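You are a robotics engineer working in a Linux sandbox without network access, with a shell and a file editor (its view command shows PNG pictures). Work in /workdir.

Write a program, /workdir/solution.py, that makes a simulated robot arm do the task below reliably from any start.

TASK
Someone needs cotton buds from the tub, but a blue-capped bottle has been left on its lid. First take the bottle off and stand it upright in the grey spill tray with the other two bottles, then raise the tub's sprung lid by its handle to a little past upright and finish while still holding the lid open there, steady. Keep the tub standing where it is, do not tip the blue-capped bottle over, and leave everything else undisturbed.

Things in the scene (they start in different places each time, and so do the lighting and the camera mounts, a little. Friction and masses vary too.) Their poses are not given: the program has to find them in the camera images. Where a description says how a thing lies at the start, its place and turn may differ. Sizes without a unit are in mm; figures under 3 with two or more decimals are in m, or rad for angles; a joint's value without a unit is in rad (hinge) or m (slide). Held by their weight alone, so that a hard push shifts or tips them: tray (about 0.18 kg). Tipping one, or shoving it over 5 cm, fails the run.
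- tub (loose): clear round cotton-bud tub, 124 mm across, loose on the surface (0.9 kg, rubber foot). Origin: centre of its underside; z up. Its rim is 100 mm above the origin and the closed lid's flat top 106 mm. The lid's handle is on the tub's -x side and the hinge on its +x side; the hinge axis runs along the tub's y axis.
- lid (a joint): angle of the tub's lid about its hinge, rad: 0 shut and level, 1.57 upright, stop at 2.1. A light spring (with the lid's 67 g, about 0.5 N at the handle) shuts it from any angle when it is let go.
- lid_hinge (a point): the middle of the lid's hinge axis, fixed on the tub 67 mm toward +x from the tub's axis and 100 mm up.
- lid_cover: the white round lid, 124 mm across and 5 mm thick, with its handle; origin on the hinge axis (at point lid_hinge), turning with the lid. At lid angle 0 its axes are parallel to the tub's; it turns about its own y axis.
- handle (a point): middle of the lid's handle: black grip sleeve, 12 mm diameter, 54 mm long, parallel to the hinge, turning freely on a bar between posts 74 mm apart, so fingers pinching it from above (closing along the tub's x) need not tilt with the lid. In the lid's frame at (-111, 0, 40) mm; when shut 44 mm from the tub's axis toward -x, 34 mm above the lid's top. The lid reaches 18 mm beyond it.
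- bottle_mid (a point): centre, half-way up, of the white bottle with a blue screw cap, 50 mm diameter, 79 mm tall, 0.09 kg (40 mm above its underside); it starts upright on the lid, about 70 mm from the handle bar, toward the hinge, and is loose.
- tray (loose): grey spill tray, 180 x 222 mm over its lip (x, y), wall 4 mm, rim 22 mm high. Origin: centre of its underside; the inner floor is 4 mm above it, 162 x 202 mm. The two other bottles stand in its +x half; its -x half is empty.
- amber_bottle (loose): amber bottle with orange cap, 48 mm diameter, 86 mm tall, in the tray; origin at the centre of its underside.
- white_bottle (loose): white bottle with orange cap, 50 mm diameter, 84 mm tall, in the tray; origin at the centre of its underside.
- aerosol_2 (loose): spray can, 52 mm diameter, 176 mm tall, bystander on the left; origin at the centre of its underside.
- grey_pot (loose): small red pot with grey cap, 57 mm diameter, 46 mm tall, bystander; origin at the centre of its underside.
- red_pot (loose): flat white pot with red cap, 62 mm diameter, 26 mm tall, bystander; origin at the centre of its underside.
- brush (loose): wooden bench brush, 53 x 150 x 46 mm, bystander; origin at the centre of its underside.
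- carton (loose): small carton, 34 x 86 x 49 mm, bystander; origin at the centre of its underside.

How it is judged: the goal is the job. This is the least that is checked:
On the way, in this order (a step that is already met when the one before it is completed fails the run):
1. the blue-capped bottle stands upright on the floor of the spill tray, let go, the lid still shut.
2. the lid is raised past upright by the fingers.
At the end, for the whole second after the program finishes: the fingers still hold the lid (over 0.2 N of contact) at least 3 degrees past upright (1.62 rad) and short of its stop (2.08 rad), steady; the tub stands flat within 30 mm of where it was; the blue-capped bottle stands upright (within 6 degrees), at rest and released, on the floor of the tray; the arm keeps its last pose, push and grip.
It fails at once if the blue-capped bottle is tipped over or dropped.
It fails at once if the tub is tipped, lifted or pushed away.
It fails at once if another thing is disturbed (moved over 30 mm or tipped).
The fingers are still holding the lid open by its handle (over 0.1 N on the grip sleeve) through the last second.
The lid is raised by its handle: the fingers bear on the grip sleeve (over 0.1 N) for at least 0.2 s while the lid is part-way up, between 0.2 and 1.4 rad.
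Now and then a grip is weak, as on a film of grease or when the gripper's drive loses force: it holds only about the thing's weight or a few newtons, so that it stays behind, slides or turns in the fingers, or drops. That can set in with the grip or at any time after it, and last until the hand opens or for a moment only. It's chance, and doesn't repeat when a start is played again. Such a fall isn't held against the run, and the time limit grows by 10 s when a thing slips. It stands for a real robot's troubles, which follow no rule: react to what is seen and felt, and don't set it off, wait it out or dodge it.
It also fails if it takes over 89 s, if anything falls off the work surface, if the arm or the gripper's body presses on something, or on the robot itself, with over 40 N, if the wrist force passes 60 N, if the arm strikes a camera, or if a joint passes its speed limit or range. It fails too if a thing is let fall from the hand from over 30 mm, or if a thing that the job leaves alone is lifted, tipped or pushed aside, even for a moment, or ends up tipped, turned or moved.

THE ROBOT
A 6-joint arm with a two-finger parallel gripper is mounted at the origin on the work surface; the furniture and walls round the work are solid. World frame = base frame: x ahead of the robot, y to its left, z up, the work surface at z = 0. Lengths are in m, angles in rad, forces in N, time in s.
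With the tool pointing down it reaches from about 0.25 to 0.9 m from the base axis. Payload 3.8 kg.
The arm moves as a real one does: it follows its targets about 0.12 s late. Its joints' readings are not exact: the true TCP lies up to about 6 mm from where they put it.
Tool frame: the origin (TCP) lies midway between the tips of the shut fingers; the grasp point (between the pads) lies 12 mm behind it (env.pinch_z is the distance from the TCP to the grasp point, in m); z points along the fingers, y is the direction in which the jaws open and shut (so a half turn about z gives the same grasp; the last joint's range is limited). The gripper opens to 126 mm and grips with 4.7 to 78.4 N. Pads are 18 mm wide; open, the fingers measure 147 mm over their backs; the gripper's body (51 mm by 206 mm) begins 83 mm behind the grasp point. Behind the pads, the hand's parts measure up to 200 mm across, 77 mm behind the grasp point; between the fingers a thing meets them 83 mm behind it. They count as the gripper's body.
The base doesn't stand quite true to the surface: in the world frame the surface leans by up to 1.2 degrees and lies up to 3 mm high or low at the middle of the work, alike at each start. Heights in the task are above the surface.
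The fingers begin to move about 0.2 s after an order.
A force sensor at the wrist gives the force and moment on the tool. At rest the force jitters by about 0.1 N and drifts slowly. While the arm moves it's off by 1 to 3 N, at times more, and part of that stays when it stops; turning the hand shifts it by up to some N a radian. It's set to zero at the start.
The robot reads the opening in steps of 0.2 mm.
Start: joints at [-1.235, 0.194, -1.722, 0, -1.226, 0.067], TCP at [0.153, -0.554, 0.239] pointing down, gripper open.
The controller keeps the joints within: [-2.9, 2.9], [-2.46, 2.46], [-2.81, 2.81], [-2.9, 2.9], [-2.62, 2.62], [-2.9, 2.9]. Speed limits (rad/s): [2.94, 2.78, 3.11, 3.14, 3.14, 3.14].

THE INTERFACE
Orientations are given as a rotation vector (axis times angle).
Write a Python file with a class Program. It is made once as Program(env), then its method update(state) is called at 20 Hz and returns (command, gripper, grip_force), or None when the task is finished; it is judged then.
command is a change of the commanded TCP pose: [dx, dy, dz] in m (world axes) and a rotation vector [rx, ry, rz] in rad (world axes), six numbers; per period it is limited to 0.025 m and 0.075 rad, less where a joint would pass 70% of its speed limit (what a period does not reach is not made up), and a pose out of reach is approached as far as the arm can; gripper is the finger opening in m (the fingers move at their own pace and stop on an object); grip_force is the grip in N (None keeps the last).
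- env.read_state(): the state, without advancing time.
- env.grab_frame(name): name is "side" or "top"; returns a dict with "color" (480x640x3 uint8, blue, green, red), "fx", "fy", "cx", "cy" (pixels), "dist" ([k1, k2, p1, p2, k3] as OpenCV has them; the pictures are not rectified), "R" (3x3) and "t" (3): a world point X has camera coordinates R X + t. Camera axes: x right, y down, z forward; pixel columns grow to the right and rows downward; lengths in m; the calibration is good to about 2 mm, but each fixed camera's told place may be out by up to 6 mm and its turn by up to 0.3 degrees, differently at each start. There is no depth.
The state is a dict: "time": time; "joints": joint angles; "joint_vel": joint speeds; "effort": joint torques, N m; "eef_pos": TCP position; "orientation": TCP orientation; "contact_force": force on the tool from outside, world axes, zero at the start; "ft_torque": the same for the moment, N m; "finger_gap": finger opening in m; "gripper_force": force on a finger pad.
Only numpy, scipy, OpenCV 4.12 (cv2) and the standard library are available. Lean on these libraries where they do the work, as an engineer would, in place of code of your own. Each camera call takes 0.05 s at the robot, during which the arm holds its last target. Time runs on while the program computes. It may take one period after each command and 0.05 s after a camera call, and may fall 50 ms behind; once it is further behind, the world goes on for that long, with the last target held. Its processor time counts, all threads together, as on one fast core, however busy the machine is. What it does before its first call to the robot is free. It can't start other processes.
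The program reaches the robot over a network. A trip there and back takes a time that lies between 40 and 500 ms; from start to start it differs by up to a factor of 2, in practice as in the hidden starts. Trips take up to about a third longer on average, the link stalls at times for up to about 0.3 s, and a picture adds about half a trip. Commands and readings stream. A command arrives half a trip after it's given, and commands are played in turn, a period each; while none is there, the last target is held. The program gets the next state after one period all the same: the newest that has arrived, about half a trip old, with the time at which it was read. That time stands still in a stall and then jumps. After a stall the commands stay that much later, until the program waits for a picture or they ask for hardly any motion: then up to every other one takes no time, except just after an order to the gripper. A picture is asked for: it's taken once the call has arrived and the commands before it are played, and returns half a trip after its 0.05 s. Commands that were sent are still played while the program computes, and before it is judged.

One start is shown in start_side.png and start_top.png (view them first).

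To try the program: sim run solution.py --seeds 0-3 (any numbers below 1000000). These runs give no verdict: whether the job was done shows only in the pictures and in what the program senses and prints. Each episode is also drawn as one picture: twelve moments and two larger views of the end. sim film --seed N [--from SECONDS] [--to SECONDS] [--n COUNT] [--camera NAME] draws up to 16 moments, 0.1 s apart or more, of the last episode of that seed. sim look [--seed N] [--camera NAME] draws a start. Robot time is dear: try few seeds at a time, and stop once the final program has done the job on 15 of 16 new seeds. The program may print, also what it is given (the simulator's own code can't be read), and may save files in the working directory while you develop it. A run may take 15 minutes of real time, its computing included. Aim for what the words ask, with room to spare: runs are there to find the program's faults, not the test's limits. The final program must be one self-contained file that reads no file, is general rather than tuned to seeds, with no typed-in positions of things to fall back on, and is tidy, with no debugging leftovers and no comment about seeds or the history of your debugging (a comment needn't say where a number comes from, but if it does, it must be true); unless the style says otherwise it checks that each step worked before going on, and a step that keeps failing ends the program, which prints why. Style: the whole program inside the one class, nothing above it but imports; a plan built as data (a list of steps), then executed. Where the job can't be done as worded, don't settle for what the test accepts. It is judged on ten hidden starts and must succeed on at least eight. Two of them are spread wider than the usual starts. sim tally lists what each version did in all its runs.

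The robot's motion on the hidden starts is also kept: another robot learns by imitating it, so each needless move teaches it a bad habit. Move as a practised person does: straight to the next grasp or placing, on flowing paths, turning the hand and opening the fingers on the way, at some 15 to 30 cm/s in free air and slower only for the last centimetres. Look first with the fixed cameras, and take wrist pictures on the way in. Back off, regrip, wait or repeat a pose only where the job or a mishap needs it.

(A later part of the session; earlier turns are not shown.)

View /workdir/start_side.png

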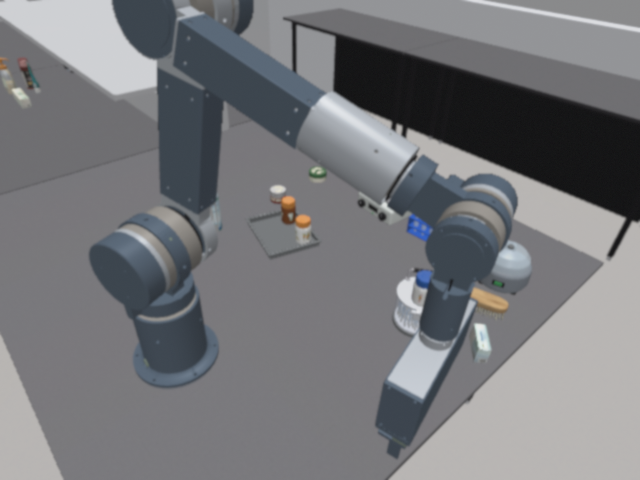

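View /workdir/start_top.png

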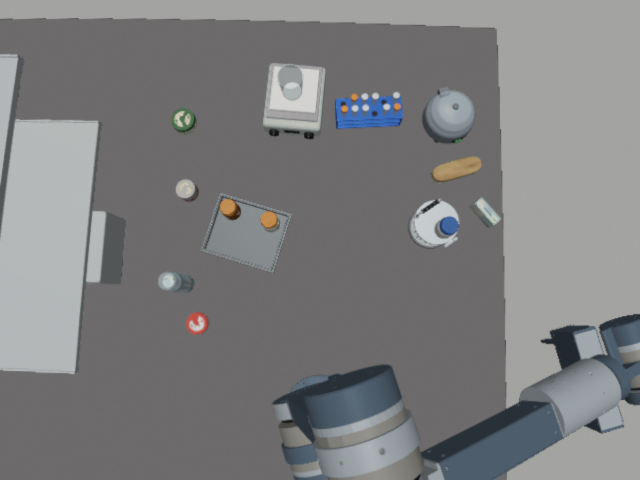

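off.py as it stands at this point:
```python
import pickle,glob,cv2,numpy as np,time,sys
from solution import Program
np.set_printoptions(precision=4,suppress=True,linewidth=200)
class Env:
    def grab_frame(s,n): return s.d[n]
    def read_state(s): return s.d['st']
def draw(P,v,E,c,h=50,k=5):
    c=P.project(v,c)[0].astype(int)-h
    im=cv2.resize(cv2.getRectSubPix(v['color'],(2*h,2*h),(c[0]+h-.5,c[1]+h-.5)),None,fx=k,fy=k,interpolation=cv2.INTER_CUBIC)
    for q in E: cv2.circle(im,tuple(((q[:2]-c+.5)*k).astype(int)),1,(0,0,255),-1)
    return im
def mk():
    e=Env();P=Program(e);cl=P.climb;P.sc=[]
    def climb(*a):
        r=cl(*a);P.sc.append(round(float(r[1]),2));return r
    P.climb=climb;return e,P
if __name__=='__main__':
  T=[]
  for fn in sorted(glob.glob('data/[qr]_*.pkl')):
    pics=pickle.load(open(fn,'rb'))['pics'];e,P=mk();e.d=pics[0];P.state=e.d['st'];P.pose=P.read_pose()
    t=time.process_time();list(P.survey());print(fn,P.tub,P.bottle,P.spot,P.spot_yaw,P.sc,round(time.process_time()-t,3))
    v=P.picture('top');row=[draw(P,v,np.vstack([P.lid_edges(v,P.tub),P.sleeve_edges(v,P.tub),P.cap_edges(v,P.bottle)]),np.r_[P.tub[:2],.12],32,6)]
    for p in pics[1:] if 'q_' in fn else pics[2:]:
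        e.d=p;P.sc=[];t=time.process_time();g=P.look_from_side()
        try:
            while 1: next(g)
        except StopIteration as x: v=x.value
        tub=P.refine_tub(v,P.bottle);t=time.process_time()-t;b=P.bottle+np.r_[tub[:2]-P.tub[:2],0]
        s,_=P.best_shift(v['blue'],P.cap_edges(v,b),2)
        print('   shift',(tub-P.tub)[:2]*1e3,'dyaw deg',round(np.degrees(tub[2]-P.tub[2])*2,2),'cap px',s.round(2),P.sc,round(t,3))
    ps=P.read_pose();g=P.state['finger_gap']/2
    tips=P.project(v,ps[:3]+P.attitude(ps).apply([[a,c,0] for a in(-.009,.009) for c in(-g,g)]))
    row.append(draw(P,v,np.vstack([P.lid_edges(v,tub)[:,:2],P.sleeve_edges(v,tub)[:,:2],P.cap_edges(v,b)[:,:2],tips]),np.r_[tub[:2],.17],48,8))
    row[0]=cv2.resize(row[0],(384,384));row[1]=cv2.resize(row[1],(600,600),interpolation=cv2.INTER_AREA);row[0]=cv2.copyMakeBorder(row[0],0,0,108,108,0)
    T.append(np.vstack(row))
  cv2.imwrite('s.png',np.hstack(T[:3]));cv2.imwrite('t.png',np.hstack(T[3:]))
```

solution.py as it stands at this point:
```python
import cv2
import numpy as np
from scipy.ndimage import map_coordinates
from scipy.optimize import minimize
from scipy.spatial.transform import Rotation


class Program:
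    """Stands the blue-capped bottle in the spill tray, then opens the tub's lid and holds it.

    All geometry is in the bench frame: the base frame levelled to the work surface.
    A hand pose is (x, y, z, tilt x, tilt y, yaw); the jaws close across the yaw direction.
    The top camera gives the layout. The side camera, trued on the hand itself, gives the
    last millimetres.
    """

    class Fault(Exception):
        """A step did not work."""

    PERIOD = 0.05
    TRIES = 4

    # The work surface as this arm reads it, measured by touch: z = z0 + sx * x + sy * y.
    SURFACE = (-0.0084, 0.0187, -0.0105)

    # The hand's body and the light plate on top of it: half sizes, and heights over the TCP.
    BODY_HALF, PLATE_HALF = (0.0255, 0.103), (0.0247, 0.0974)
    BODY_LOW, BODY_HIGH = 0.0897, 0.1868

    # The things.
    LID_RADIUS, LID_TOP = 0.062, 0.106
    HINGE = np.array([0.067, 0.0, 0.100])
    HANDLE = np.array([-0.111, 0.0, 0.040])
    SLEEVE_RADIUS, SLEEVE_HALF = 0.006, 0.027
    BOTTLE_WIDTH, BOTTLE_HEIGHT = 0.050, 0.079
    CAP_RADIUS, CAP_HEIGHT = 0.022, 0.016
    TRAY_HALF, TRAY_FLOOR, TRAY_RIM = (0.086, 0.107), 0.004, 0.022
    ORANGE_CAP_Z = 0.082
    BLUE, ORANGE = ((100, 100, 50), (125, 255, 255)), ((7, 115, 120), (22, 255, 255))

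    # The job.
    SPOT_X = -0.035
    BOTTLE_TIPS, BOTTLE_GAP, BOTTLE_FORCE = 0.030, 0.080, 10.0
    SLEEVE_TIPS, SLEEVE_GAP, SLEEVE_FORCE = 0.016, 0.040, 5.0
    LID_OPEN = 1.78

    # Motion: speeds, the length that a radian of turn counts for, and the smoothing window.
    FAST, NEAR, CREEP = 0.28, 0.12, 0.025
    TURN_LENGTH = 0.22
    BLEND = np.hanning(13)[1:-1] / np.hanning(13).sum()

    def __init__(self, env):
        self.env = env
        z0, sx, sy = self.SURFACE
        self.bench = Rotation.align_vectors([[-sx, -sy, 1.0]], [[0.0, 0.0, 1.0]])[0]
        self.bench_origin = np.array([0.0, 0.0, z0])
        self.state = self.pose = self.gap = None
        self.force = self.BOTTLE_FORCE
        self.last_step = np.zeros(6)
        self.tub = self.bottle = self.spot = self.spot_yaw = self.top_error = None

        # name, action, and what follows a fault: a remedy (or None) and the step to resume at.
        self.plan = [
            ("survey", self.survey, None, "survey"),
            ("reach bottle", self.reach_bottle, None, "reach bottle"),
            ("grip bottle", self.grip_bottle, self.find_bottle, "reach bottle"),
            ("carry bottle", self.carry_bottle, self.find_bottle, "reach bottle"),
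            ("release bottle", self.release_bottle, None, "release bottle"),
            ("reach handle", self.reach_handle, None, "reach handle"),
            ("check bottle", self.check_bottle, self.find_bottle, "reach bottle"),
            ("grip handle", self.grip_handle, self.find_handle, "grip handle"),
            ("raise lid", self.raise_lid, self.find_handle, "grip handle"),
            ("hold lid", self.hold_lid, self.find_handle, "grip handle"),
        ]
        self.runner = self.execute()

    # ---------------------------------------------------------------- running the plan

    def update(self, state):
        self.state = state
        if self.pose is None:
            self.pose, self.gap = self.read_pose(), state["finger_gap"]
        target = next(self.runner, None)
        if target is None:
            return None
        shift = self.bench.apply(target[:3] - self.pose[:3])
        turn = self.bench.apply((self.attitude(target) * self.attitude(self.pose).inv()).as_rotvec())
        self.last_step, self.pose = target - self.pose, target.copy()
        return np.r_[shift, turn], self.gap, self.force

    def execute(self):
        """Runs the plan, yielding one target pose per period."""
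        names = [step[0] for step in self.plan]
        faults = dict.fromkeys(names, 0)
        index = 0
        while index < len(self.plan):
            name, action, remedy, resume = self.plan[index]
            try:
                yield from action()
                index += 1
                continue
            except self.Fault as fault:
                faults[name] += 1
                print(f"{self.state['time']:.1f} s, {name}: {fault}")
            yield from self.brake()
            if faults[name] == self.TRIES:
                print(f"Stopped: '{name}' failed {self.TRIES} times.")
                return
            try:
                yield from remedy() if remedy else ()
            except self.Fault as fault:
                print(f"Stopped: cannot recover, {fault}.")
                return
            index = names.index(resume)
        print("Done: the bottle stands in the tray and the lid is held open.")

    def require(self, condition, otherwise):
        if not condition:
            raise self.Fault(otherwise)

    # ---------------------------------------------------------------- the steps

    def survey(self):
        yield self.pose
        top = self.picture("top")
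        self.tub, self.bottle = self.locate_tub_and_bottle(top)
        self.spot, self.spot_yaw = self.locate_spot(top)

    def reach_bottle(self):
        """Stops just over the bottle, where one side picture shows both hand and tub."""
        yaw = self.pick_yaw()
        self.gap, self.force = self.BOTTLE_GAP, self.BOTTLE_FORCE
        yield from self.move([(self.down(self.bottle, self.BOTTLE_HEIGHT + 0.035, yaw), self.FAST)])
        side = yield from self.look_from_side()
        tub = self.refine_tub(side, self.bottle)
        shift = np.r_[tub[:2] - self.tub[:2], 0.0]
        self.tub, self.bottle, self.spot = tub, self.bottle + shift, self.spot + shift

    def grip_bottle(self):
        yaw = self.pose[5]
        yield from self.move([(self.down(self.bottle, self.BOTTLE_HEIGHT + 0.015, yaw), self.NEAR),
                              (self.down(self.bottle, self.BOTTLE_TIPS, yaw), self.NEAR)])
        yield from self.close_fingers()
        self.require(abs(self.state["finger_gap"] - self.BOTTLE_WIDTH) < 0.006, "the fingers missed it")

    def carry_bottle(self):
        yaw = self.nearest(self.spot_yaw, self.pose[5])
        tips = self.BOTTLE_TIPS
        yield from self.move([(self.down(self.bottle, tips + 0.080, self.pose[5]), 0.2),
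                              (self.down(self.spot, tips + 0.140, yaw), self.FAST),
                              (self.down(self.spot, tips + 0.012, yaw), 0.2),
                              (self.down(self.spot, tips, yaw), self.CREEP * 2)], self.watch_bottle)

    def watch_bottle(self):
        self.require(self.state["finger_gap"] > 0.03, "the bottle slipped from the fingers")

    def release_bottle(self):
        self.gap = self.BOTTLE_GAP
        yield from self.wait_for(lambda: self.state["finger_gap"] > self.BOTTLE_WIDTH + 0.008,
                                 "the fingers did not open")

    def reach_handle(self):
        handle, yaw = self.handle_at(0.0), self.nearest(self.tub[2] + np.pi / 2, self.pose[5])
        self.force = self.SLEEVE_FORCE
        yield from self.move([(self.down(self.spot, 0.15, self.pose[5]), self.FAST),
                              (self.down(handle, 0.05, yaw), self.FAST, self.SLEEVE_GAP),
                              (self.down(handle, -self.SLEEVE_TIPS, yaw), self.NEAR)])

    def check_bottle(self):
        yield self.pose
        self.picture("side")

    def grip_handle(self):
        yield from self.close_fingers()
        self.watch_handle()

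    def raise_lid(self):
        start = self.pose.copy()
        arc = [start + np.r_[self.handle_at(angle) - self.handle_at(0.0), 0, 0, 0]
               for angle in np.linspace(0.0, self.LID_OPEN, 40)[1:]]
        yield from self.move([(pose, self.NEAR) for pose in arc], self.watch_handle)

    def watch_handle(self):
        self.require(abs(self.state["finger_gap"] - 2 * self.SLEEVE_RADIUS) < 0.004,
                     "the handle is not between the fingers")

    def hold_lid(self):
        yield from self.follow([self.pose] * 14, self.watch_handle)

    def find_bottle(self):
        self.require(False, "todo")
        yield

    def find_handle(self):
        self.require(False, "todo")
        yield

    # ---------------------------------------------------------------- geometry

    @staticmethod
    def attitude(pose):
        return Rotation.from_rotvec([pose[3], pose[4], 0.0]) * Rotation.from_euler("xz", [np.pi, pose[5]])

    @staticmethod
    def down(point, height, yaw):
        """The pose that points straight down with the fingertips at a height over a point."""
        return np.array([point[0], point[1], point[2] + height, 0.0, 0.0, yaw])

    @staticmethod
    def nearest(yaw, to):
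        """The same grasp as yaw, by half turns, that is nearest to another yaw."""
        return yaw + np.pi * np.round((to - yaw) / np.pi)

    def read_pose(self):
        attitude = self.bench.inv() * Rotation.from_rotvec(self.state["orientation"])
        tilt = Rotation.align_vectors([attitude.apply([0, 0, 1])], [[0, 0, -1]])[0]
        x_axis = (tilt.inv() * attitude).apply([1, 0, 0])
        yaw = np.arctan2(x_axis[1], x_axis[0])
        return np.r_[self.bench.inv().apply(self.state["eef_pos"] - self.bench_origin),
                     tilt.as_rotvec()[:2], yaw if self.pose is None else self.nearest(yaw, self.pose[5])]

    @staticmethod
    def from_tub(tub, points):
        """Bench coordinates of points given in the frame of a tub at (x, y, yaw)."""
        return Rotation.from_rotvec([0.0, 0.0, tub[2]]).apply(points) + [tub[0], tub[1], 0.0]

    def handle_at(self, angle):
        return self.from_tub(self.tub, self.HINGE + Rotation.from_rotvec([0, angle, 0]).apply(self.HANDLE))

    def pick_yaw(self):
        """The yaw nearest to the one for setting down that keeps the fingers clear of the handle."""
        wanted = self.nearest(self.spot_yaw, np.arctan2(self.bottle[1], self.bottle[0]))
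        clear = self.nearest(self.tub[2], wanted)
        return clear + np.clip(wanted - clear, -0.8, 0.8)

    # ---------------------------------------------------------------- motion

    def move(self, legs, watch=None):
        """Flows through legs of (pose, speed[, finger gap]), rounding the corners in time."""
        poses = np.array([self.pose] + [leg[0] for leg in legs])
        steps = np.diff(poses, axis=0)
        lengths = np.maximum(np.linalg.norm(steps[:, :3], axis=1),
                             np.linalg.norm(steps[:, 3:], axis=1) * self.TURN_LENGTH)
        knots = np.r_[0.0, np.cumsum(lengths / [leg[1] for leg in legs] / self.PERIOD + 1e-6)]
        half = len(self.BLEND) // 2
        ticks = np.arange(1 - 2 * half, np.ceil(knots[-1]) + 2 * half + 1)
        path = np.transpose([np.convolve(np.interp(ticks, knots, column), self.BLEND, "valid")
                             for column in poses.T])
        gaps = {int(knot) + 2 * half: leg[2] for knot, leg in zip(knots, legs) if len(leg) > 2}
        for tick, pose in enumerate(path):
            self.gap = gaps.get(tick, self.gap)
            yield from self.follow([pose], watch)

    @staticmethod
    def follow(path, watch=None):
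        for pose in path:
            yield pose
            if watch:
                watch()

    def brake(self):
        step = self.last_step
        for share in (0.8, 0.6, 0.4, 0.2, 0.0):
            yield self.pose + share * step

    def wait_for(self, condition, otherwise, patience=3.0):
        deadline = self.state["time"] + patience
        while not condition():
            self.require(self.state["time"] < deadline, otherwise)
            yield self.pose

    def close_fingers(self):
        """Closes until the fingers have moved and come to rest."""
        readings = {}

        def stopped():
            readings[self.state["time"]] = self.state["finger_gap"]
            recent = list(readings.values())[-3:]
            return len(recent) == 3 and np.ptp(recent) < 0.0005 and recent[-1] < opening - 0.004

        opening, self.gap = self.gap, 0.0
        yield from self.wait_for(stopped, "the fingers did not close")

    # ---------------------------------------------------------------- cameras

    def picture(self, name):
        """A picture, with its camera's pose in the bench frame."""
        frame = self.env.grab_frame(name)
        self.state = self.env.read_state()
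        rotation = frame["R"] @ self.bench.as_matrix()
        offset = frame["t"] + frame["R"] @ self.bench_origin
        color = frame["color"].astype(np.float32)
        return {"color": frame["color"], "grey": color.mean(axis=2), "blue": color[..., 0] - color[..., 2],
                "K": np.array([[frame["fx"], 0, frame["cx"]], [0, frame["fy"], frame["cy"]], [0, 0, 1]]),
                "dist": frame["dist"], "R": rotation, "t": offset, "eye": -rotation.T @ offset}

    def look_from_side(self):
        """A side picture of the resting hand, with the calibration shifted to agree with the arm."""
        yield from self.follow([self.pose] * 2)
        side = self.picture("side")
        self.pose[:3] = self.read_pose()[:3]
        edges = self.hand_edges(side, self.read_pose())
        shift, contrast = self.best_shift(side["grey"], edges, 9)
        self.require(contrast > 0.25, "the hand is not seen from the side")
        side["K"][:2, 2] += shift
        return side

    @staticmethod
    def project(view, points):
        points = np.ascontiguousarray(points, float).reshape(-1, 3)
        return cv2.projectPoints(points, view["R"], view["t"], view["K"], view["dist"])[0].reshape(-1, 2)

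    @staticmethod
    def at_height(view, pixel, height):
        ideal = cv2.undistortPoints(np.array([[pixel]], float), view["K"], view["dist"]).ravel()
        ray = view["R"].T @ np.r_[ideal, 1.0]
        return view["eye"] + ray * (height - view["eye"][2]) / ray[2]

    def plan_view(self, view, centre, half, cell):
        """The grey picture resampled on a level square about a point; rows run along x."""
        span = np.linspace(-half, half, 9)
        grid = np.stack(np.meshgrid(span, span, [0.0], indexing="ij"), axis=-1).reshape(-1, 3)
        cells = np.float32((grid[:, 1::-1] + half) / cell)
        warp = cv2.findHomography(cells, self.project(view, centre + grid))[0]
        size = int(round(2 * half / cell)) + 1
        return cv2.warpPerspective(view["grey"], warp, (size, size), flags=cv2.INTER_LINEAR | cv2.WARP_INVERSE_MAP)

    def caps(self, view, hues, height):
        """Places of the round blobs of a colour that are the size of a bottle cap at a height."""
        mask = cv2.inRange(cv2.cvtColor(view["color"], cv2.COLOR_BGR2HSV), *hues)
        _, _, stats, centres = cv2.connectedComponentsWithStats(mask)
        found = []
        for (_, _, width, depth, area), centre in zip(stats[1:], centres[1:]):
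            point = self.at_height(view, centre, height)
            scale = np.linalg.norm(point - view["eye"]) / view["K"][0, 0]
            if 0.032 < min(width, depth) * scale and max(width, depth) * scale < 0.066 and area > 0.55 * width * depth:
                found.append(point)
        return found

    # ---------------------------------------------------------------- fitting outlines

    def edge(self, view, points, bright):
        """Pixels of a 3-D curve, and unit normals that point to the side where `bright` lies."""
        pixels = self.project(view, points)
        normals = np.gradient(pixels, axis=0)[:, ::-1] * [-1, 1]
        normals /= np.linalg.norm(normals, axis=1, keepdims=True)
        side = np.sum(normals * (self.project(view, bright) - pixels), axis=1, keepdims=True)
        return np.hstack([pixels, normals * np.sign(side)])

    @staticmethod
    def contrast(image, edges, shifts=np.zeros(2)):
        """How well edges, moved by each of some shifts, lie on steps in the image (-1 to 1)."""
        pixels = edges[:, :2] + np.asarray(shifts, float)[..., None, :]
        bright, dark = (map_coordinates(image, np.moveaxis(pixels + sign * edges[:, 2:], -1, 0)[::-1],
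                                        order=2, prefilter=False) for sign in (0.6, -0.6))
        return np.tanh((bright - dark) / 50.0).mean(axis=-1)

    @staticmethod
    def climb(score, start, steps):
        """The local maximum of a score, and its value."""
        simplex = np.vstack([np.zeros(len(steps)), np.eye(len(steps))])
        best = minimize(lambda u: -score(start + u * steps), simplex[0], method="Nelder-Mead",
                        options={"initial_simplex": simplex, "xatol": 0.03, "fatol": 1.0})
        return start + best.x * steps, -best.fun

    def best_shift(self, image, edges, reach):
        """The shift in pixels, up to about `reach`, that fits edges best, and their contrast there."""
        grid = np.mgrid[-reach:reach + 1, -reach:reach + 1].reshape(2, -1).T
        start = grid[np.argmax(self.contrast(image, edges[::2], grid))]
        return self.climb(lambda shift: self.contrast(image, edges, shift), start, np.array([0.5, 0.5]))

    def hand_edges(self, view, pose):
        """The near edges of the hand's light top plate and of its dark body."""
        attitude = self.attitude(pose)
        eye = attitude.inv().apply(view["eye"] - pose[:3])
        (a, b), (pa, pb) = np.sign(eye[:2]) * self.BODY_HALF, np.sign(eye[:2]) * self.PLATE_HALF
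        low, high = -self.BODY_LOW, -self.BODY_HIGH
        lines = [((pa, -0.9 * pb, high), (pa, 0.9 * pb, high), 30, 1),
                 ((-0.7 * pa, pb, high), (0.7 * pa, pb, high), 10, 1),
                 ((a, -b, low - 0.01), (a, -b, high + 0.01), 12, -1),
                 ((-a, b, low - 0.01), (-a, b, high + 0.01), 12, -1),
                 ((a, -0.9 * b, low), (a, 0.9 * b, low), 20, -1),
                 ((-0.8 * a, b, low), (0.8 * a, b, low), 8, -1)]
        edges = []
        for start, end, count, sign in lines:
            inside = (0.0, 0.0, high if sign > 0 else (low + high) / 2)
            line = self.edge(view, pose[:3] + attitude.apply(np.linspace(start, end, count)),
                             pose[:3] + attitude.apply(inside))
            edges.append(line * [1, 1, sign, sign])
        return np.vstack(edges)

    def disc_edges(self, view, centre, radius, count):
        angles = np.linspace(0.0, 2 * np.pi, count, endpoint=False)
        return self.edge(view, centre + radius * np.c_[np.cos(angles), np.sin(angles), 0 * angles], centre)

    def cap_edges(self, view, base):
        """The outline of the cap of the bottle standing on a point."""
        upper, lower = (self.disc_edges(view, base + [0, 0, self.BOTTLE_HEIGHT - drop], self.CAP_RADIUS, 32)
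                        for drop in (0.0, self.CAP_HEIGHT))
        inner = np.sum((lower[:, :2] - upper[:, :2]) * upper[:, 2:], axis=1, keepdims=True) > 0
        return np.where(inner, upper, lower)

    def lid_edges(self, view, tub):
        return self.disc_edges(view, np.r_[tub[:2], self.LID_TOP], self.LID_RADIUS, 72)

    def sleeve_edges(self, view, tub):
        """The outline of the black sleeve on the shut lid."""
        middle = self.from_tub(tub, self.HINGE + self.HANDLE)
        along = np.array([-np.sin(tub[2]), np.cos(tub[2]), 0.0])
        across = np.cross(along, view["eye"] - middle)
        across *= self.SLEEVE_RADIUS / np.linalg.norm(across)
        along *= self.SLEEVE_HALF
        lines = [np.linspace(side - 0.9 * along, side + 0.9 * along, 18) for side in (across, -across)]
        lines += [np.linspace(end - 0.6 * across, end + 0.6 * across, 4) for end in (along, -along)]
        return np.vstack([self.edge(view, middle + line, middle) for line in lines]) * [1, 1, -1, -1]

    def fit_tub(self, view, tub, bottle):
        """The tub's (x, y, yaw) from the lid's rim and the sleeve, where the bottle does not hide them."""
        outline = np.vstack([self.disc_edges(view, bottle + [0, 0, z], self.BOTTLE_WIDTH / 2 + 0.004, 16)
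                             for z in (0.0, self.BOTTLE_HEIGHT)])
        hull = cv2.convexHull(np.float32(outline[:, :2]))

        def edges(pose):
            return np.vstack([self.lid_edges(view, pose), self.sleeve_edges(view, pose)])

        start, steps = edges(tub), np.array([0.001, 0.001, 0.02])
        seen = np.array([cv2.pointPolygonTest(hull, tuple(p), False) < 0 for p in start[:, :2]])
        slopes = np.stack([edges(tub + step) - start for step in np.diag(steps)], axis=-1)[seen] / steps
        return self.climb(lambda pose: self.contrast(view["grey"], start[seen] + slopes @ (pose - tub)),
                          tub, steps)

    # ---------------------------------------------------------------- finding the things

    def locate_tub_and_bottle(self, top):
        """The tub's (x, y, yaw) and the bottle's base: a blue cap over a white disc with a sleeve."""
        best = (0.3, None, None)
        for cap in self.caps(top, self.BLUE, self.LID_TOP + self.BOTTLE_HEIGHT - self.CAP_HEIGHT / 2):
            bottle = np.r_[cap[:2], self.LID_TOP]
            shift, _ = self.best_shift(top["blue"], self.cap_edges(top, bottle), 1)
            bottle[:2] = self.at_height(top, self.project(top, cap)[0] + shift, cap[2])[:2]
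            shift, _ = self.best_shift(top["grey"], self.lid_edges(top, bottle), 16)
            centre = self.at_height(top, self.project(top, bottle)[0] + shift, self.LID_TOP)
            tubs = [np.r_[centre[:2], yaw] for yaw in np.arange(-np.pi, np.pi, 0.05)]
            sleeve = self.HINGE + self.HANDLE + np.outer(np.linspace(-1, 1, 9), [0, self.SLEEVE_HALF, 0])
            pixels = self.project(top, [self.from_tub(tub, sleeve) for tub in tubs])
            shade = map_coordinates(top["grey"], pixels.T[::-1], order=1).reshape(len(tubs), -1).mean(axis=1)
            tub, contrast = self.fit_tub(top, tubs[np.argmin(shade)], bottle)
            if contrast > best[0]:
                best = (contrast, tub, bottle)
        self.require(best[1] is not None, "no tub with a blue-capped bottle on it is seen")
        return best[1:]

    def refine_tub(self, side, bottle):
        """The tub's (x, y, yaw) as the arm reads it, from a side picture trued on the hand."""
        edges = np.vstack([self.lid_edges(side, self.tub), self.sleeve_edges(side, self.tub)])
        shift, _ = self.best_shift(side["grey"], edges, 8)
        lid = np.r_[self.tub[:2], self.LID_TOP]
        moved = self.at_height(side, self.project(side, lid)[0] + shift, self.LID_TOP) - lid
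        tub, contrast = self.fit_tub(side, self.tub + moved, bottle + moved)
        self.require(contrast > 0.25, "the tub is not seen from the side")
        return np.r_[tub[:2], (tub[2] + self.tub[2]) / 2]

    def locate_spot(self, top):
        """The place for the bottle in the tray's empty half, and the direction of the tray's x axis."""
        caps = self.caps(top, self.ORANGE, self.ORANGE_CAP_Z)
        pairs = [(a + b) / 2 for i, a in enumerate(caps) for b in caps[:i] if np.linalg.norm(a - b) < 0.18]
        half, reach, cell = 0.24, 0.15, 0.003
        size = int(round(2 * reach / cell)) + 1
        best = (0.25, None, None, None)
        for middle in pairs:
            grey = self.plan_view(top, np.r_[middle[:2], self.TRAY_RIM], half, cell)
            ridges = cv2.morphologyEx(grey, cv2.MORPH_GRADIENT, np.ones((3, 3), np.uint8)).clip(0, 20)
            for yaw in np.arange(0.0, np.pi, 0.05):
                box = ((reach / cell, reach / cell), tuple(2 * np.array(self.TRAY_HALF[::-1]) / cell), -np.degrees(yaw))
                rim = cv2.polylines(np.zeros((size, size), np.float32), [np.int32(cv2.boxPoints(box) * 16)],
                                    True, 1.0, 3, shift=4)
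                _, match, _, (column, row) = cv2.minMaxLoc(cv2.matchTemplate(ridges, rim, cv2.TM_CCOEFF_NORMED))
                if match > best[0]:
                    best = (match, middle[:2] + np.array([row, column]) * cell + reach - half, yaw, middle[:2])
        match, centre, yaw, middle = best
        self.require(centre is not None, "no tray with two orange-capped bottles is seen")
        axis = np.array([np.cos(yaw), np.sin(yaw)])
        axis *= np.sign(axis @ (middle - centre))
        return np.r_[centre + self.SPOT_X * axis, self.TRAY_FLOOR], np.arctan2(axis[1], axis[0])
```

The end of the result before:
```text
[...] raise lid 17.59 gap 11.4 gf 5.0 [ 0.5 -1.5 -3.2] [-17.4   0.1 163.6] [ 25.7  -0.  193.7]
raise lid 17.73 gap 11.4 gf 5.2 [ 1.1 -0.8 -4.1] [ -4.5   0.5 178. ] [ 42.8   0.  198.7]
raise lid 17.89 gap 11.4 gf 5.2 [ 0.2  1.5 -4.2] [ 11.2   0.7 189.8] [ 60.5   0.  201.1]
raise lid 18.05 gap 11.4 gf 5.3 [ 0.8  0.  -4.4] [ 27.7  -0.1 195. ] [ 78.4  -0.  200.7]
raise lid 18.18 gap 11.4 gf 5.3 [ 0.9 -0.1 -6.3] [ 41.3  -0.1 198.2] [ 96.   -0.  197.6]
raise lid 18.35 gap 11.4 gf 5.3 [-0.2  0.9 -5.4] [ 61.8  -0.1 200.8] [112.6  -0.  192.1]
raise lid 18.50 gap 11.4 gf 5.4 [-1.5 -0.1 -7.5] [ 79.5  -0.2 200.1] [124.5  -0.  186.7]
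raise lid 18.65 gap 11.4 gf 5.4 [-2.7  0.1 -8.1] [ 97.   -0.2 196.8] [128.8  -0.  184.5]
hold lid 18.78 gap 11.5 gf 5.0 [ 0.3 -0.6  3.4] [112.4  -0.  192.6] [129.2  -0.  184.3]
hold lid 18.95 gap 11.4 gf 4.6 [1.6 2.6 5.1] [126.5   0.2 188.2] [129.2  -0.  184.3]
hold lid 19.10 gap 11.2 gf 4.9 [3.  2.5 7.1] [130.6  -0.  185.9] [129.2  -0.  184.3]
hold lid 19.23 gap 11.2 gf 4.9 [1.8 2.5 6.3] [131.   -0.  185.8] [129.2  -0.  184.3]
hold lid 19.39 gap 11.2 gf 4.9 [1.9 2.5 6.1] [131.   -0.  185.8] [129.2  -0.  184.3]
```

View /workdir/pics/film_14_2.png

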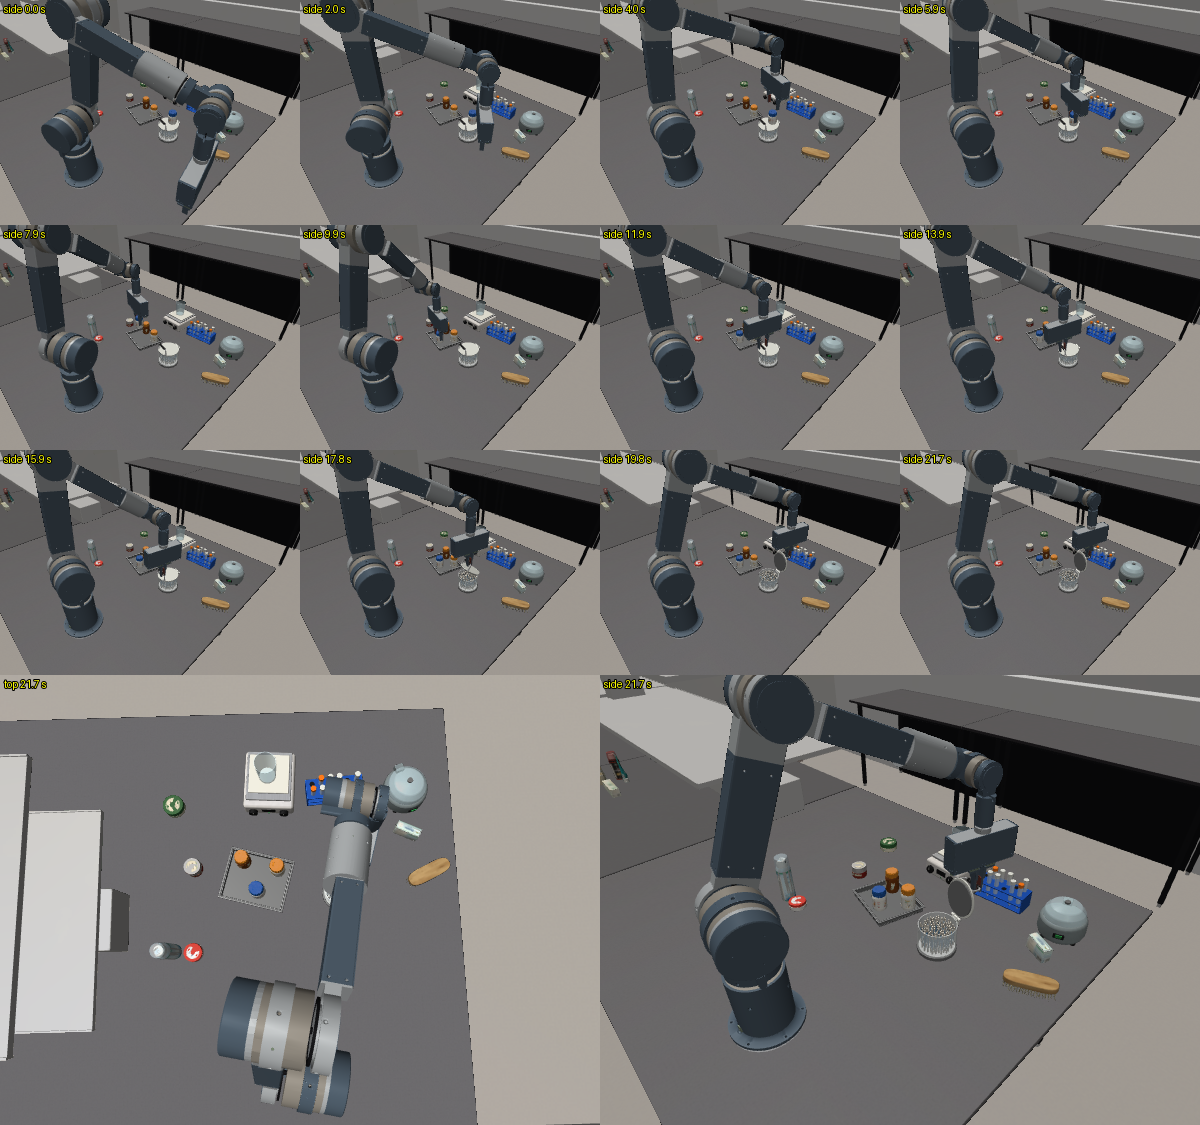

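```bash
cd /workdir; python3 - <<'E'
s=open('solution.py').read()
s=s.replace("BODY_LOW, BODY_HIGH = 0.0897, 0.1868","BODY_LOW, BODY_HIGH = 0.0990, 0.1961")
a=s.index("    # The job.");b=s.index("    # ---------------------------------------------------------------- geometry")
s=s[:a]+'''    # The job. TIPS is the fingertips' height over the bottle's base or the sleeve's axis.
    SPOT_X = -0.035
    BOTTLE_TIPS, BOTTLE_GAP, BOTTLE_FORCE = 0.028, 0.080, 10.0
    SLEEVE_TIPS, SLEEVE_GAP, SLEEVE_FORCE = -0.019, 0.036, 5.0
    ROLLING_GAP = 0.013
    LID_OPEN = 1.78
    OVER_TUB, OVER_TRAY = 0.185, 0.130
    ASIDE = np.array([0.2, 0.3, 0.3])

    # Motion: speeds, the length that a radian of turn counts for, and the smoothing window.
    FAST, MEDIUM, NEAR, LANDING, FEELING = 0.28, 0.2, 0.13, 0.05, 0.01
    TURN_LENGTH = 0.22
    BLEND = np.hanning(13)[1:-1] / np.hanning(13).sum()

    def __init__(self, env):
        self.env = env
        z0, sx, sy = self.SURFACE
        self.bench = Rotation.align_vectors([[-sx, -sy, 1.0]], [[0.0, 0.0, 1.0]])[0]
        self.bench_origin = np.array([0.0, 0.0, z0])
        self.state = self.pose = self.gap = None
        self.force = self.BOTTLE_FORCE
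        self.last_step = np.zeros(6)
        self.trim = {"top": np.zeros(2), "side": np.zeros(2)}
        self.top = self.glance = None
        self.tub = self.tray = self.bottle = self.neighbours = self.held_gap = None

        # Each step: name, action, and the remedy for a fault, which names the step to go on
        # with. A step without a remedy is tried again.
        self.plan = [
            ("survey", self.survey, None),
            ("reach bottle", self.reach_bottle, None),
            ("grip bottle", self.grip_bottle, self.find_bottle),
            ("carry bottle", self.carry_bottle, self.recover_bottle),
            ("release bottle", self.release_bottle, None),
            ("grip handle", self.grip_handle, self.find_handle),
            ("check bottle", self.check_bottle, self.find_bottle),
            ("raise lid", self.raise_lid, self.recover_handle),
            ("hold lid", self.hold_lid, self.recover_handle),
        ]
        self.runner = self.execute()

    # ---------------------------------------------------------------- running the plan

    def update(self, state):
        self.state = state
        if self.pose is None:
            self.pose, self.gap = self.read_pose(), state["finger_gap"]
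        target = next(self.runner, None)
        if target is None:
            return None
        shift = self.bench.apply(target[:3] - self.pose[:3])
        turn = self.bench.apply((self.attitude(target) * self.attitude(self.pose).inv()).as_rotvec())
        self.last_step, self.pose = target - self.pose, target.copy()
        return np.r_[shift, turn], self.gap, self.force

    def execute(self):
        """Runs the plan, yielding one target pose per period."""
        names = [step[0] for step in self.plan]
        faults = dict.fromkeys(names, 0)
        index = 0
        while index < len(self.plan):
            name, action, remedy = self.plan[index]
            try:
                yield from action()
                index += 1
                continue
            except self.Fault as fault:
                faults[name] += 1
                print(f"{self.state['time']:.1f} s, {name}: {fault}")
            yield from self.brake()
            try:
                self.require(faults[name] < self.TRIES, f"'{name}' failed {self.TRIES} times")
                if remedy:
                    index = names.index((yield from remedy()))
            except self.Fault as fault:
                print(f"Stopped: {fault}.")
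                return
        print("Done: the bottle stands in the tray and the lid is held open.")

    def require(self, condition, otherwise):
        if not condition:
            raise self.Fault(otherwise)

    # ---------------------------------------------------------------- the steps

    def survey(self):
        yield self.pose
        self.top = self.picture("top")
        self.tub, self.bottle = self.locate_tub_and_bottle(self.top)
        self.tray, self.neighbours = self.locate_tray(self.top)

    def reach_bottle(self):
        """Pauses just over the bottle, where one side picture shows both the hand and the tub."""
        self.gap = self.BOTTLE_GAP
        yield from self.move([(self.down(self.bottle, self.BOTTLE_HEIGHT + 0.035, self.pick_yaw()), self.FAST)])
        side = yield from self.look_from_side()
        tub = self.refine_tub(side, self.bottle)
        seen, true = (np.r_[pose[:2], self.LID_TOP] for pose in (self.tub, tub))
        self.trim["top"] = (self.project(self.top, seen) - self.project(self.top, true))[0]
        self.tub = tub
        self.bottle, self.tray, self.neighbours = (place + true - seen
                                                   for place in (self.bottle, self.tray, self.neighbours))

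    def grip_bottle(self):
        yaw = self.pick_yaw()
        self.gap, self.force = self.BOTTLE_GAP, self.BOTTLE_FORCE
        yield from self.move(self.across(self.bottle, 0.26, yaw)
                             + [(self.down(self.bottle, self.BOTTLE_HEIGHT + 0.015, yaw), self.NEAR),
                                (self.down(self.bottle, self.BOTTLE_TIPS, yaw), self.NEAR)])
        yield from self.close_fingers()
        self.held_gap = self.state["finger_gap"]
        self.require(abs(self.held_gap - self.BOTTLE_WIDTH) < 0.006, "the fingers missed the bottle")

    def carry_bottle(self):
        """Carries it to the tray. If it has slid down in the fingers, feels for the floor."""
        spot, yaw = self.spot(), self.place_yaw()
        slid = self.state["finger_gap"] < self.held_gap - self.SLID
        hang = self.BOTTLE_TIPS + (0.025 if slid else 0.0)
        legs = []
        if np.linalg.norm(self.pose[:2] - spot[:2]) > 0.03:
            over_tub = np.linalg.norm(self.pose[:2] - self.tub[:2]) < 0.12
            height = max(self.pose[2], hang + (self.OVER_TUB if over_tub else self.OVER_TRAY))
            legs = [(np.r_[self.pose[:2], height, self.pose[3:]], self.MEDIUM),
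                    (self.down(spot, hang + self.OVER_TRAY, yaw), self.FAST)]
        if slid:
            legs.append((self.down(spot, self.BOTTLE_HEIGHT, yaw), self.MEDIUM))
            yield from self.move(legs, self.watch_held)
            yield from self.feel_floor(spot)
        else:
            legs += [(self.down(spot, hang + 0.012, yaw), self.MEDIUM), (self.down(spot, hang, yaw), self.LANDING)]
            yield from self.move(legs, self.watch_firm)

    def watch_held(self):
        self.require(self.state["finger_gap"] > 0.6 * self.BOTTLE_WIDTH, "the bottle has left the fingers")

    def watch_firm(self):
        self.require(self.state["finger_gap"] > self.held_gap - self.SLID, "the bottle is slipping")

    def feel_floor(self, spot):
        yield from self.follow([self.pose] * 8, self.watch_held)
        free = self.state["contact_force"][2]
        while self.state["contact_force"][2] < free + 3.0 and self.pose[2] > spot[2] + self.BOTTLE_TIPS:
            yield from self.follow([self.pose - [0, 0, self.FEELING * self.PERIOD, 0, 0, 0]], self.watch_held)

    def release_bottle(self):
        self.gap = self.BOTTLE_GAP
        yield from self.wait_for(lambda: self.state["finger_gap"] > self.BOTTLE_WIDTH + 0.002,
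                                 "the fingers did not open")
        self.bottle = self.spot()

    def grip_handle(self):
        """Pinches the sleeve from above; the tray is photographed while the fingers close."""
        yaw = self.nearest(self.tub[2] + np.pi / 2, self.pose[5])
        grip = self.arc_point(0.0)
        self.force = self.SLEEVE_FORCE
        legs = self.across(grip, 0.15, self.pose[5])[:1]
        legs += [(self.down(grip, 0.065, yaw), self.FAST, self.SLEEVE_GAP), (self.down(grip, 0.0, yaw), self.NEAR)]
        yield from self.move(legs)
        self.gap = 0.0
        yield self.pose
        self.glance = self.picture("side")
        yield from self.close_fingers(self.SLEEVE_GAP)
        self.watch_pinch()

    def watch_pinch(self):
        self.require(self.holds_sleeve(), "the handle is not between the fingers")

    def holds_sleeve(self):
        return abs(self.state["finger_gap"] - 2 * self.SLEEVE_RADIUS) < 0.004

    def check_bottle(self):
        if not self.stands_at(self.glance, self.bottle):
            yield self.pose
            self.require(self.stands_at(self.picture("top"), self.bottle), "it is not seen standing in the tray")

    def raise_lid(self):
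        """Follows the handle's arc with the pinch eased, so that the sleeve can roll on a pad.

        A firm pinch would pass each millimetre of path error on to the tub and rock it.
        """
        bearing = [self.state["time"]]

        def watch():
            if self.state["gripper_force"] > 0.05 or self.lid_angle(self.read_pose()) < 0.15:
                bearing.append(self.state["time"])
            self.require(self.state["time"] - bearing[-1] < 0.5, "the lid no longer bears on the fingers")

        self.gap = self.ROLLING_GAP
        yield from self.follow([self.pose] * 2)
        angles = np.linspace(self.lid_angle(self.pose), self.LID_OPEN, 40)[1:]
        yield from self.move([(self.down(self.arc_point(angle), 0.0, self.pose[5]), self.NEAR) for angle in angles],
                             watch)

    def hold_lid(self):
        yield from self.follow([self.pose] * 2)
        yield from self.close_fingers()
        yield from self.follow([self.pose] * 4, self.watch_pinch)
        self.require(self.state["gripper_force"] > 0.15, "the fingers do not bear on the handle")
        self.require(abs(self.lid_angle(self.read_pose()) - self.LID_OPEN) < 0.08, "the hand is short of the arc's end")

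    # ---------------------------------------------------------------- remedies

    def recover_bottle(self):
        if self.state["finger_gap"] > 0.6 * self.BOTTLE_WIDTH:
            return "carry bottle"
        return (yield from self.find_bottle())

    def find_bottle(self):
        """Lets go, looks for the bottle from above it, or else with the arm out of the way."""
        self.gap = self.BOTTLE_GAP
        yield from self.wait_for(lambda: self.state["finger_gap"] > self.BOTTLE_WIDTH + 0.002,
                                 "the fingers did not open")
        for place in (np.r_[self.pose[:2], max(self.pose[2], 0.24)], self.ASIDE):
            yield from self.move([(self.down(place, 0.0, self.pose[5]), self.FAST)])
            bottle = self.locate_bottle(self.picture("top"), self.picture("side"))
            if bottle is not None:
                self.bottle = bottle
                return "grip handle" if bottle[2] == self.TRAY_FLOOR else "grip bottle"
        raise self.Fault("the bottle is not seen standing anywhere")

    def recover_handle(self):
        """Pinches to learn whether the sleeve is still between the fingers."""
        yield from self.close_fingers()
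        if self.holds_sleeve():
            return "raise lid"
        return (yield from self.find_handle())

    def find_handle(self):
        """Lets go and measures the tub afresh from over its handle."""
        self.gap = self.SLEEVE_GAP
        over = self.down(self.arc_point(0.0), 0.09, self.pose[5])
        yield from self.move([(np.r_[self.pose[:2], max(self.pose[2], over[2]), self.pose[3:]], self.NEAR),
                              (over, self.MEDIUM)])
        side = yield from self.look_from_side()
        self.tub = self.refine_tub(side, self.bottle)
        return "grip handle"

'''+s[b:]
a=s.index("    @staticmethod\n    def from_tub");b=s.index("    # ---------------------------------------------------------------- motion")
s=s[:a]+'''    @staticmethod
    def placed(frame, points):
        """Bench coordinates of points given in the frame of a thing at (x, y, yaw)."""
        return Rotation.from_rotvec([0.0, 0.0, frame[2]]).apply(points) + [frame[0], frame[1], 0.0]

    @staticmethod
    def local(frame, point):
        """The inverse of `placed`."""
        return Rotation.from_rotvec([0.0, 0.0, -frame[2]]).apply(point - np.r_[frame[:2], 0.0])

    def spot(self):
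        return self.placed(self.tray, [self.SPOT_X, 0.0, self.TRAY_FLOOR])

    def arc_point(self, angle):
        """Where the fingertips go for a lid angle.

        They lead the sleeve by a millimetre: an error toward the hinge only lifts the lid,
        one the other way drags the tub.
        """
        sleeve = self.HINGE + Rotation.from_rotvec([0, angle, 0]).apply(self.HANDLE)
        return self.placed(self.tub, sleeve + [0.001, 0.0, self.SLEEVE_TIPS])

    def lid_angle(self, pose):
        """The lid's angle if the hand at a pose holds the sleeve."""
        x, _, z = self.local(self.tub, pose[:3]) - self.HINGE - [0.0, 0.0, self.SLEEVE_TIPS]
        return np.arctan2(z, -x) - np.arctan2(self.HANDLE[2], -self.HANDLE[0])

    def pick_yaw(self):
        """The yaw nearest to the tray's at which fingers and body clear what stands near the bottle."""
        bar = self.placed(self.tub, self.HINGE + self.HANDLE + np.outer(np.linspace(-1, 1, 5), [0, 0.037, 0]))
        obstacles = [(point[:2], self.SLEEVE_RADIUS, point[2] + self.SLEEVE_RADIUS) for point in bar]
        obstacles += [(self.tub[:2], self.LID_RADIUS + 0.008, self.LID_TOP)]
        obstacles += [(point[:2], self.BOTTLE_WIDTH / 2, 0.09) for point in self.neighbours]
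        wanted = self.nearest(self.tray[2], np.arctan2(self.bottle[1], self.bottle[0]))
        yaws = wanted + np.array(sorted(np.arange(-15, 16) * 0.1, key=abs))
        jaws = np.c_[-np.sin(yaws), np.cos(yaws)]
        room = np.full(len(yaws), 0.025)
        for reach, thickness, low in ((self.BOTTLE_GAP / 2, 0.012, 0.0), (0.08, 0.03, 0.08)):
            for centre, radius, top in obstacles:
                if top > self.bottle[2] + self.BOTTLE_TIPS + low:
                    offset = centre - self.bottle[:2]
                    closest = jaws * np.clip(jaws @ offset, -reach, reach)[:, None]
                    room = np.minimum(room, np.linalg.norm(offset - closest, axis=1) - radius - thickness)
        return yaws[np.argmax(room)]

    def place_yaw(self):
        """Nearly along the tray, so that the hand's long body stays within the tray's outline."""
        along = self.nearest(self.tray[2], self.pose[5])
        return np.clip(self.pose[5], along - 0.25, along + 0.25)

    def across(self, target, height, yaw):
        """Legs up to a height and over to a target, unless the hand is over it already."""
        if np.linalg.norm(target[:2] - self.pose[:2]) < 0.04:
            return []
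        return [(np.r_[self.pose[:2], max(self.pose[2], height), self.pose[3:]], self.FAST),
                (np.r_[target[:2], height, 0.0, 0.0, yaw], self.FAST)]

'''+s[b:]
s=s.replace("self.from_tub(","self.placed(")
s=s.replace("    ROLLING_GAP = 0.013\n","    ROLLING_GAP = 0.013\n    SLID = 0.002\n")
s=s.replace('''    def close_fingers(self):
        """Closes until the fingers have moved and come to rest."""
        readings = {}
''','''    def close_fingers(self, opening=None):
        """Closes from an opening (the last one ordered, if none is given) until the fingers rest."""
        opening, self.gap = opening or self.gap, 0.0
        readings = {}
''').replace('''            return len(recent) == 3 and np.ptp(recent) < 0.0005 and recent[-1] < opening - 0.004

        opening, self.gap = self.gap, 0.0
''','''            closing = recent[-1] < 0.94 * opening or self.state["gripper_force"] > 0.6 * self.force
            return closing and len(recent) == 3 and np.ptp(recent) < 0.0005

''')
s=s.replace('''        return {"color": frame["color"],''','''        cx, cy = self.trim[name] + [frame["cx"], frame["cy"]]
        return {"color": frame["color"],''').replace('''[[frame["fx"], 0, frame["cx"]], [0, frame["fy"], frame["cy"]], [0, 0, 1]]''','''[[frame["fx"], 0, cx], [0, frame["fy"], cy], [0, 0, 1]]''')
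s=s.replace('''        side["K"][:2, 2] += shift
''','''        side["K"][:2, 2] += shift
        self.trim["side"] += shift
''')
s=s.replace('''    def locate_spot(self, top):
        """The place for the bottle in the tray's empty half, and the direction of the tray's x axis."""''','''    def stands_at(self, view, base):
        """Whether the cap is seen where that of a bottle standing on a point would be."""
        shift, contrast = self.best_shift(view["blue"], self.cap_edges(view, base), 2)
        return contrast > 0.3 and np.linalg.norm(shift) < 4.0

    def locate_bottle(self, top, side):
        """The base of the bottle if both cameras see it standing on the lid, the tray or the bench."""
        for floor in (self.LID_TOP, 0.0):
            for cap in self.caps(top, self.BLUE, floor + self.BOTTLE_HEIGHT - self.CAP_HEIGHT / 2):
                in_tray = np.all(np.abs(self.local(self.tray, cap)[:2]) < self.TRAY_HALF)
                base = np.r_[cap[:2], self.TRAY_FLOOR if in_tray and not floor else floor]
                if self.stands_at(side, base):
                    return base
        return None

    def locate_tray(self, top):
        """The tray's (x, y, yaw), found by its rim, and the two orange caps in its +x half."""''')
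s=s.replace("pairs = [(a + b) / 2 for","pairs = [np.array([a, b]) for").replace("        for middle in pairs:\n","        for pair in pairs:\n            middle = pair.mean(axis=0)\n").replace("yaw, middle[:2])\n","yaw, pair)\n")
a=s.index("        match, centre, yaw, middle = best")
s=s[:a]+'''        _, centre, yaw, pair = best
        self.require(centre is not None, "no tray with two orange-capped bottles is seen")
        turned = self.local(np.r_[centre, yaw], pair.mean(axis=0))[0] < 0
        return np.r_[centre, yaw - np.pi * turned], pair
'''
open('solution.py','w').write(s)
E
sed -i 's/s.spot.round(4)/s.tray.round(4)/; s/spot=s.spot/tray=s.tray/' dbg.txt; sed -i 's/P.spot,P.spot_yaw/P.tray/' off.py
cat > slow.txt <<'E'
    def close_fingers(s, opening=None):
        if s.tag=='grip handle':
            s.gap=.022
            yield from s.follow([s.pose]*8)
            for g in np.arange(.022,.011,-.0003):
                s.gap=g; yield s.pose
        yield from Base.close_fingers(s, .0125 if s.tag=='grip handle' else opening)
E
sed 's/^        self.gap = 0.0$/        self.gap = 0.022/' solution.py | cat - dbg.txt slow.txt > dev.py; sim run dev.py --seeds 2-5
```

```text
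seed 2: ran (20.25 s, 0.07 s of it while the program computed)
  peaks (forces smoothed over 0.04 s; joint_speed as a share of its limit): {'wrist_N': 3.5, 'joint_speed': 0.27}
  printed:
    survey          t 0.34 gap 126.1 gf 0.0 F [-0.1 -0.   0. ]
    reach bottle    t 3.53 gap 80.0 gf 0.0 F [0.6 0.6 0.2]
    grip bottle     t 5.51 gap 49.0 gf 10.0 F [-0.4  0.7  0.3]
    carry bottle    t 8.36 gap 49.0 gf 10.0 F [-0.6  0.7 -1.7]
    release bottle  t 8.90 gap 58.1 gf 0.0 F [0.5 0.8 0.2]
    grip handle     t 14.78 gap 11.7 gf 5.0 F [-1.3 -0.3  0.3]
    check bottle    t 14.78 gap 11.7 gf 5.0 F [-1.3 -0.3  0.3]
    raise lid       t 17.02 gap 13.1 gf 0.2 F [ 1.2 -0.4  0.4]
    hold lid        t 17.98 gap 11.7 gf 5.0 F [-1.5 -0.9 -1.2]
    Done: the bottle stands in the tray and the lid is held open.
    tub [ 0.5129 -0.1345 -0.2717] spot [ 0.5651  0.1464 -0.2916]
    /workdir/data/run_1799217921357678605.pkl
seed 3: ran (20.6 s)
  peaks (forces smoothed over 0.04 s; joint_speed as a share of its limit): {'wrist_N': 5.72, 'joint_speed': 0.25}
  printed:
    survey          t 0.26 gap 126.1 gf 0.0 F [ 0.  0. -0.]
    reach bottle    t 4.36 gap 80.0 gf 0.0 F [-1.1 -0.5 -0.3]
    grip bottle     t 6.26 gap 48.3 gf 10.0 F [-0.6 -0.1 -0.1]
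    carry bottle    t 9.31 gap 48.3 gf 10.0 F [-1.5 -0.6 -1.6]
    release bottle  t 9.76 gap 56.1 gf 0.0 F [-0.9 -0.  -0.1]
    grip handle     t 15.53 gap 11.7 gf 5.0 F [-3.8 -0.  -0.2]
    check bottle    t 15.53 gap 11.7 gf 5.0 F [-3.8 -0.  -0.2]
    raise lid       t 17.77 gap 13.1 gf 0.2 F [-0.6 -0.6 -0.6]
    hold lid        t 18.62 gap 11.9 gf 5.0 F [-3.9 -0.3 -4.1]
    Done: the bottle stands in the tray and the lid is held open.
    tub [ 0.5311  0.2408 -0.2527] spot [ 0.5387 -0.1298 -0.1916]
    /workdir/data/run_1799217921342711832.pkl
seed 4: ran (20.33 s, 0.05 s of it while the program computed)
  peaks (forces smoothed over 0.04 s; joint_speed as a share of its limit): {'wrist_N': 21.53, 'joint_speed': 0.21}
  printed:
    survey          t 0.26 gap 126.1 gf 0.0 F [ 0.  -0.  -0.1]
    reach bottle    t 2.92 gap 80.0 gf 0.0 F [ 2.4 -0.2  0.6]
    grip bottle     t 4.92 gap 49.0 gf 10.0 F [ 2.5 -0.8  0.3]
    carry bottle    t 8.52 gap 47.5 gf 10.0 F [ 1.2 -0.8 -1.9]
    release bottle  t 9.01 gap 61.4 gf 0.0 F [ 2.2 -1.1 -0.4]
    grip handle     t 15.32 gap 11.0 gf 5.0 F [3.1 0.7 0.7]
    check bottle    t 15.32 gap 11.0 gf 5.0 F [3.1 0.7 0.7]
    raise lid       t 17.58 gap 13.1 gf 0.3 F [ 0.7  1.  -0.4]
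    hold lid        t 18.38 gap 11.9 gf 5.0 F [ 1.5  1.3 -1. ]
    Done: the bottle stands in the tray and the lid is held open.
    tub [ 0.5206 -0.2214 -2.5694] spot [ 0.451   0.27   -0.1916]
    /workdir/data/run_1799217921361849029.pkl
seed 5: ran (19.39 s, 0.05 s of it while the program computed)
  peaks (forces smoothed over 0.04 s; joint_speed as a share of its limit): {'wrist_N': 4.81, 'joint_speed': 0.29}
  printed:
    survey          t 0.26 gap 126.1 gf 0.0 F [ 0.1 -0.  -0.1]
    reach bottle    t 3.91 gap 80.0 gf 0.0 F [-0.9 -1.  -0.2]
    grip bottle     t 5.75 gap 48.7 gf 10.0 F [-0.2 -0.8  0.3]
    carry bottle    t 8.61 gap 48.7 gf 10.0 F [-0.7 -0.4 -0.8]
    release bottle  t 9.05 gap 57.8 gf 0.0 F [-0.9 -1.   0.1]
    grip handle     t 14.36 gap 11.7 gf 5.0 F [-1.6  1.5  0.4]
    check bottle    t 14.36 gap 11.7 gf 5.0 F [-1.6  1.5  0.4]
    raise lid       t 16.61 gap 13.1 gf 0.2 F [-0.3 -2.1 -0.9]
    hold lid        t 17.45 gap 11.7 gf 5.0 F [-1.8 -3.3 -0.7]
    Done: the bottle stands in the tray and the lid is held open.
    tub [0.4173 0.1169 1.6423] spot [ 0.5243 -0.1543 -0.2916]
    /workdir/data/run_1799217921347700277.pkl
seed 2 drawn, picture: /workdir/pics/film_18_2.png
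seed 3 drawn, picture: /workdir/pics/film_18_3.png
seed 4 drawn, picture: /workdir/pics/film_18_4.png
seed 5 drawn, picture: /workdir/pics/film_18_5.png
4 run
```

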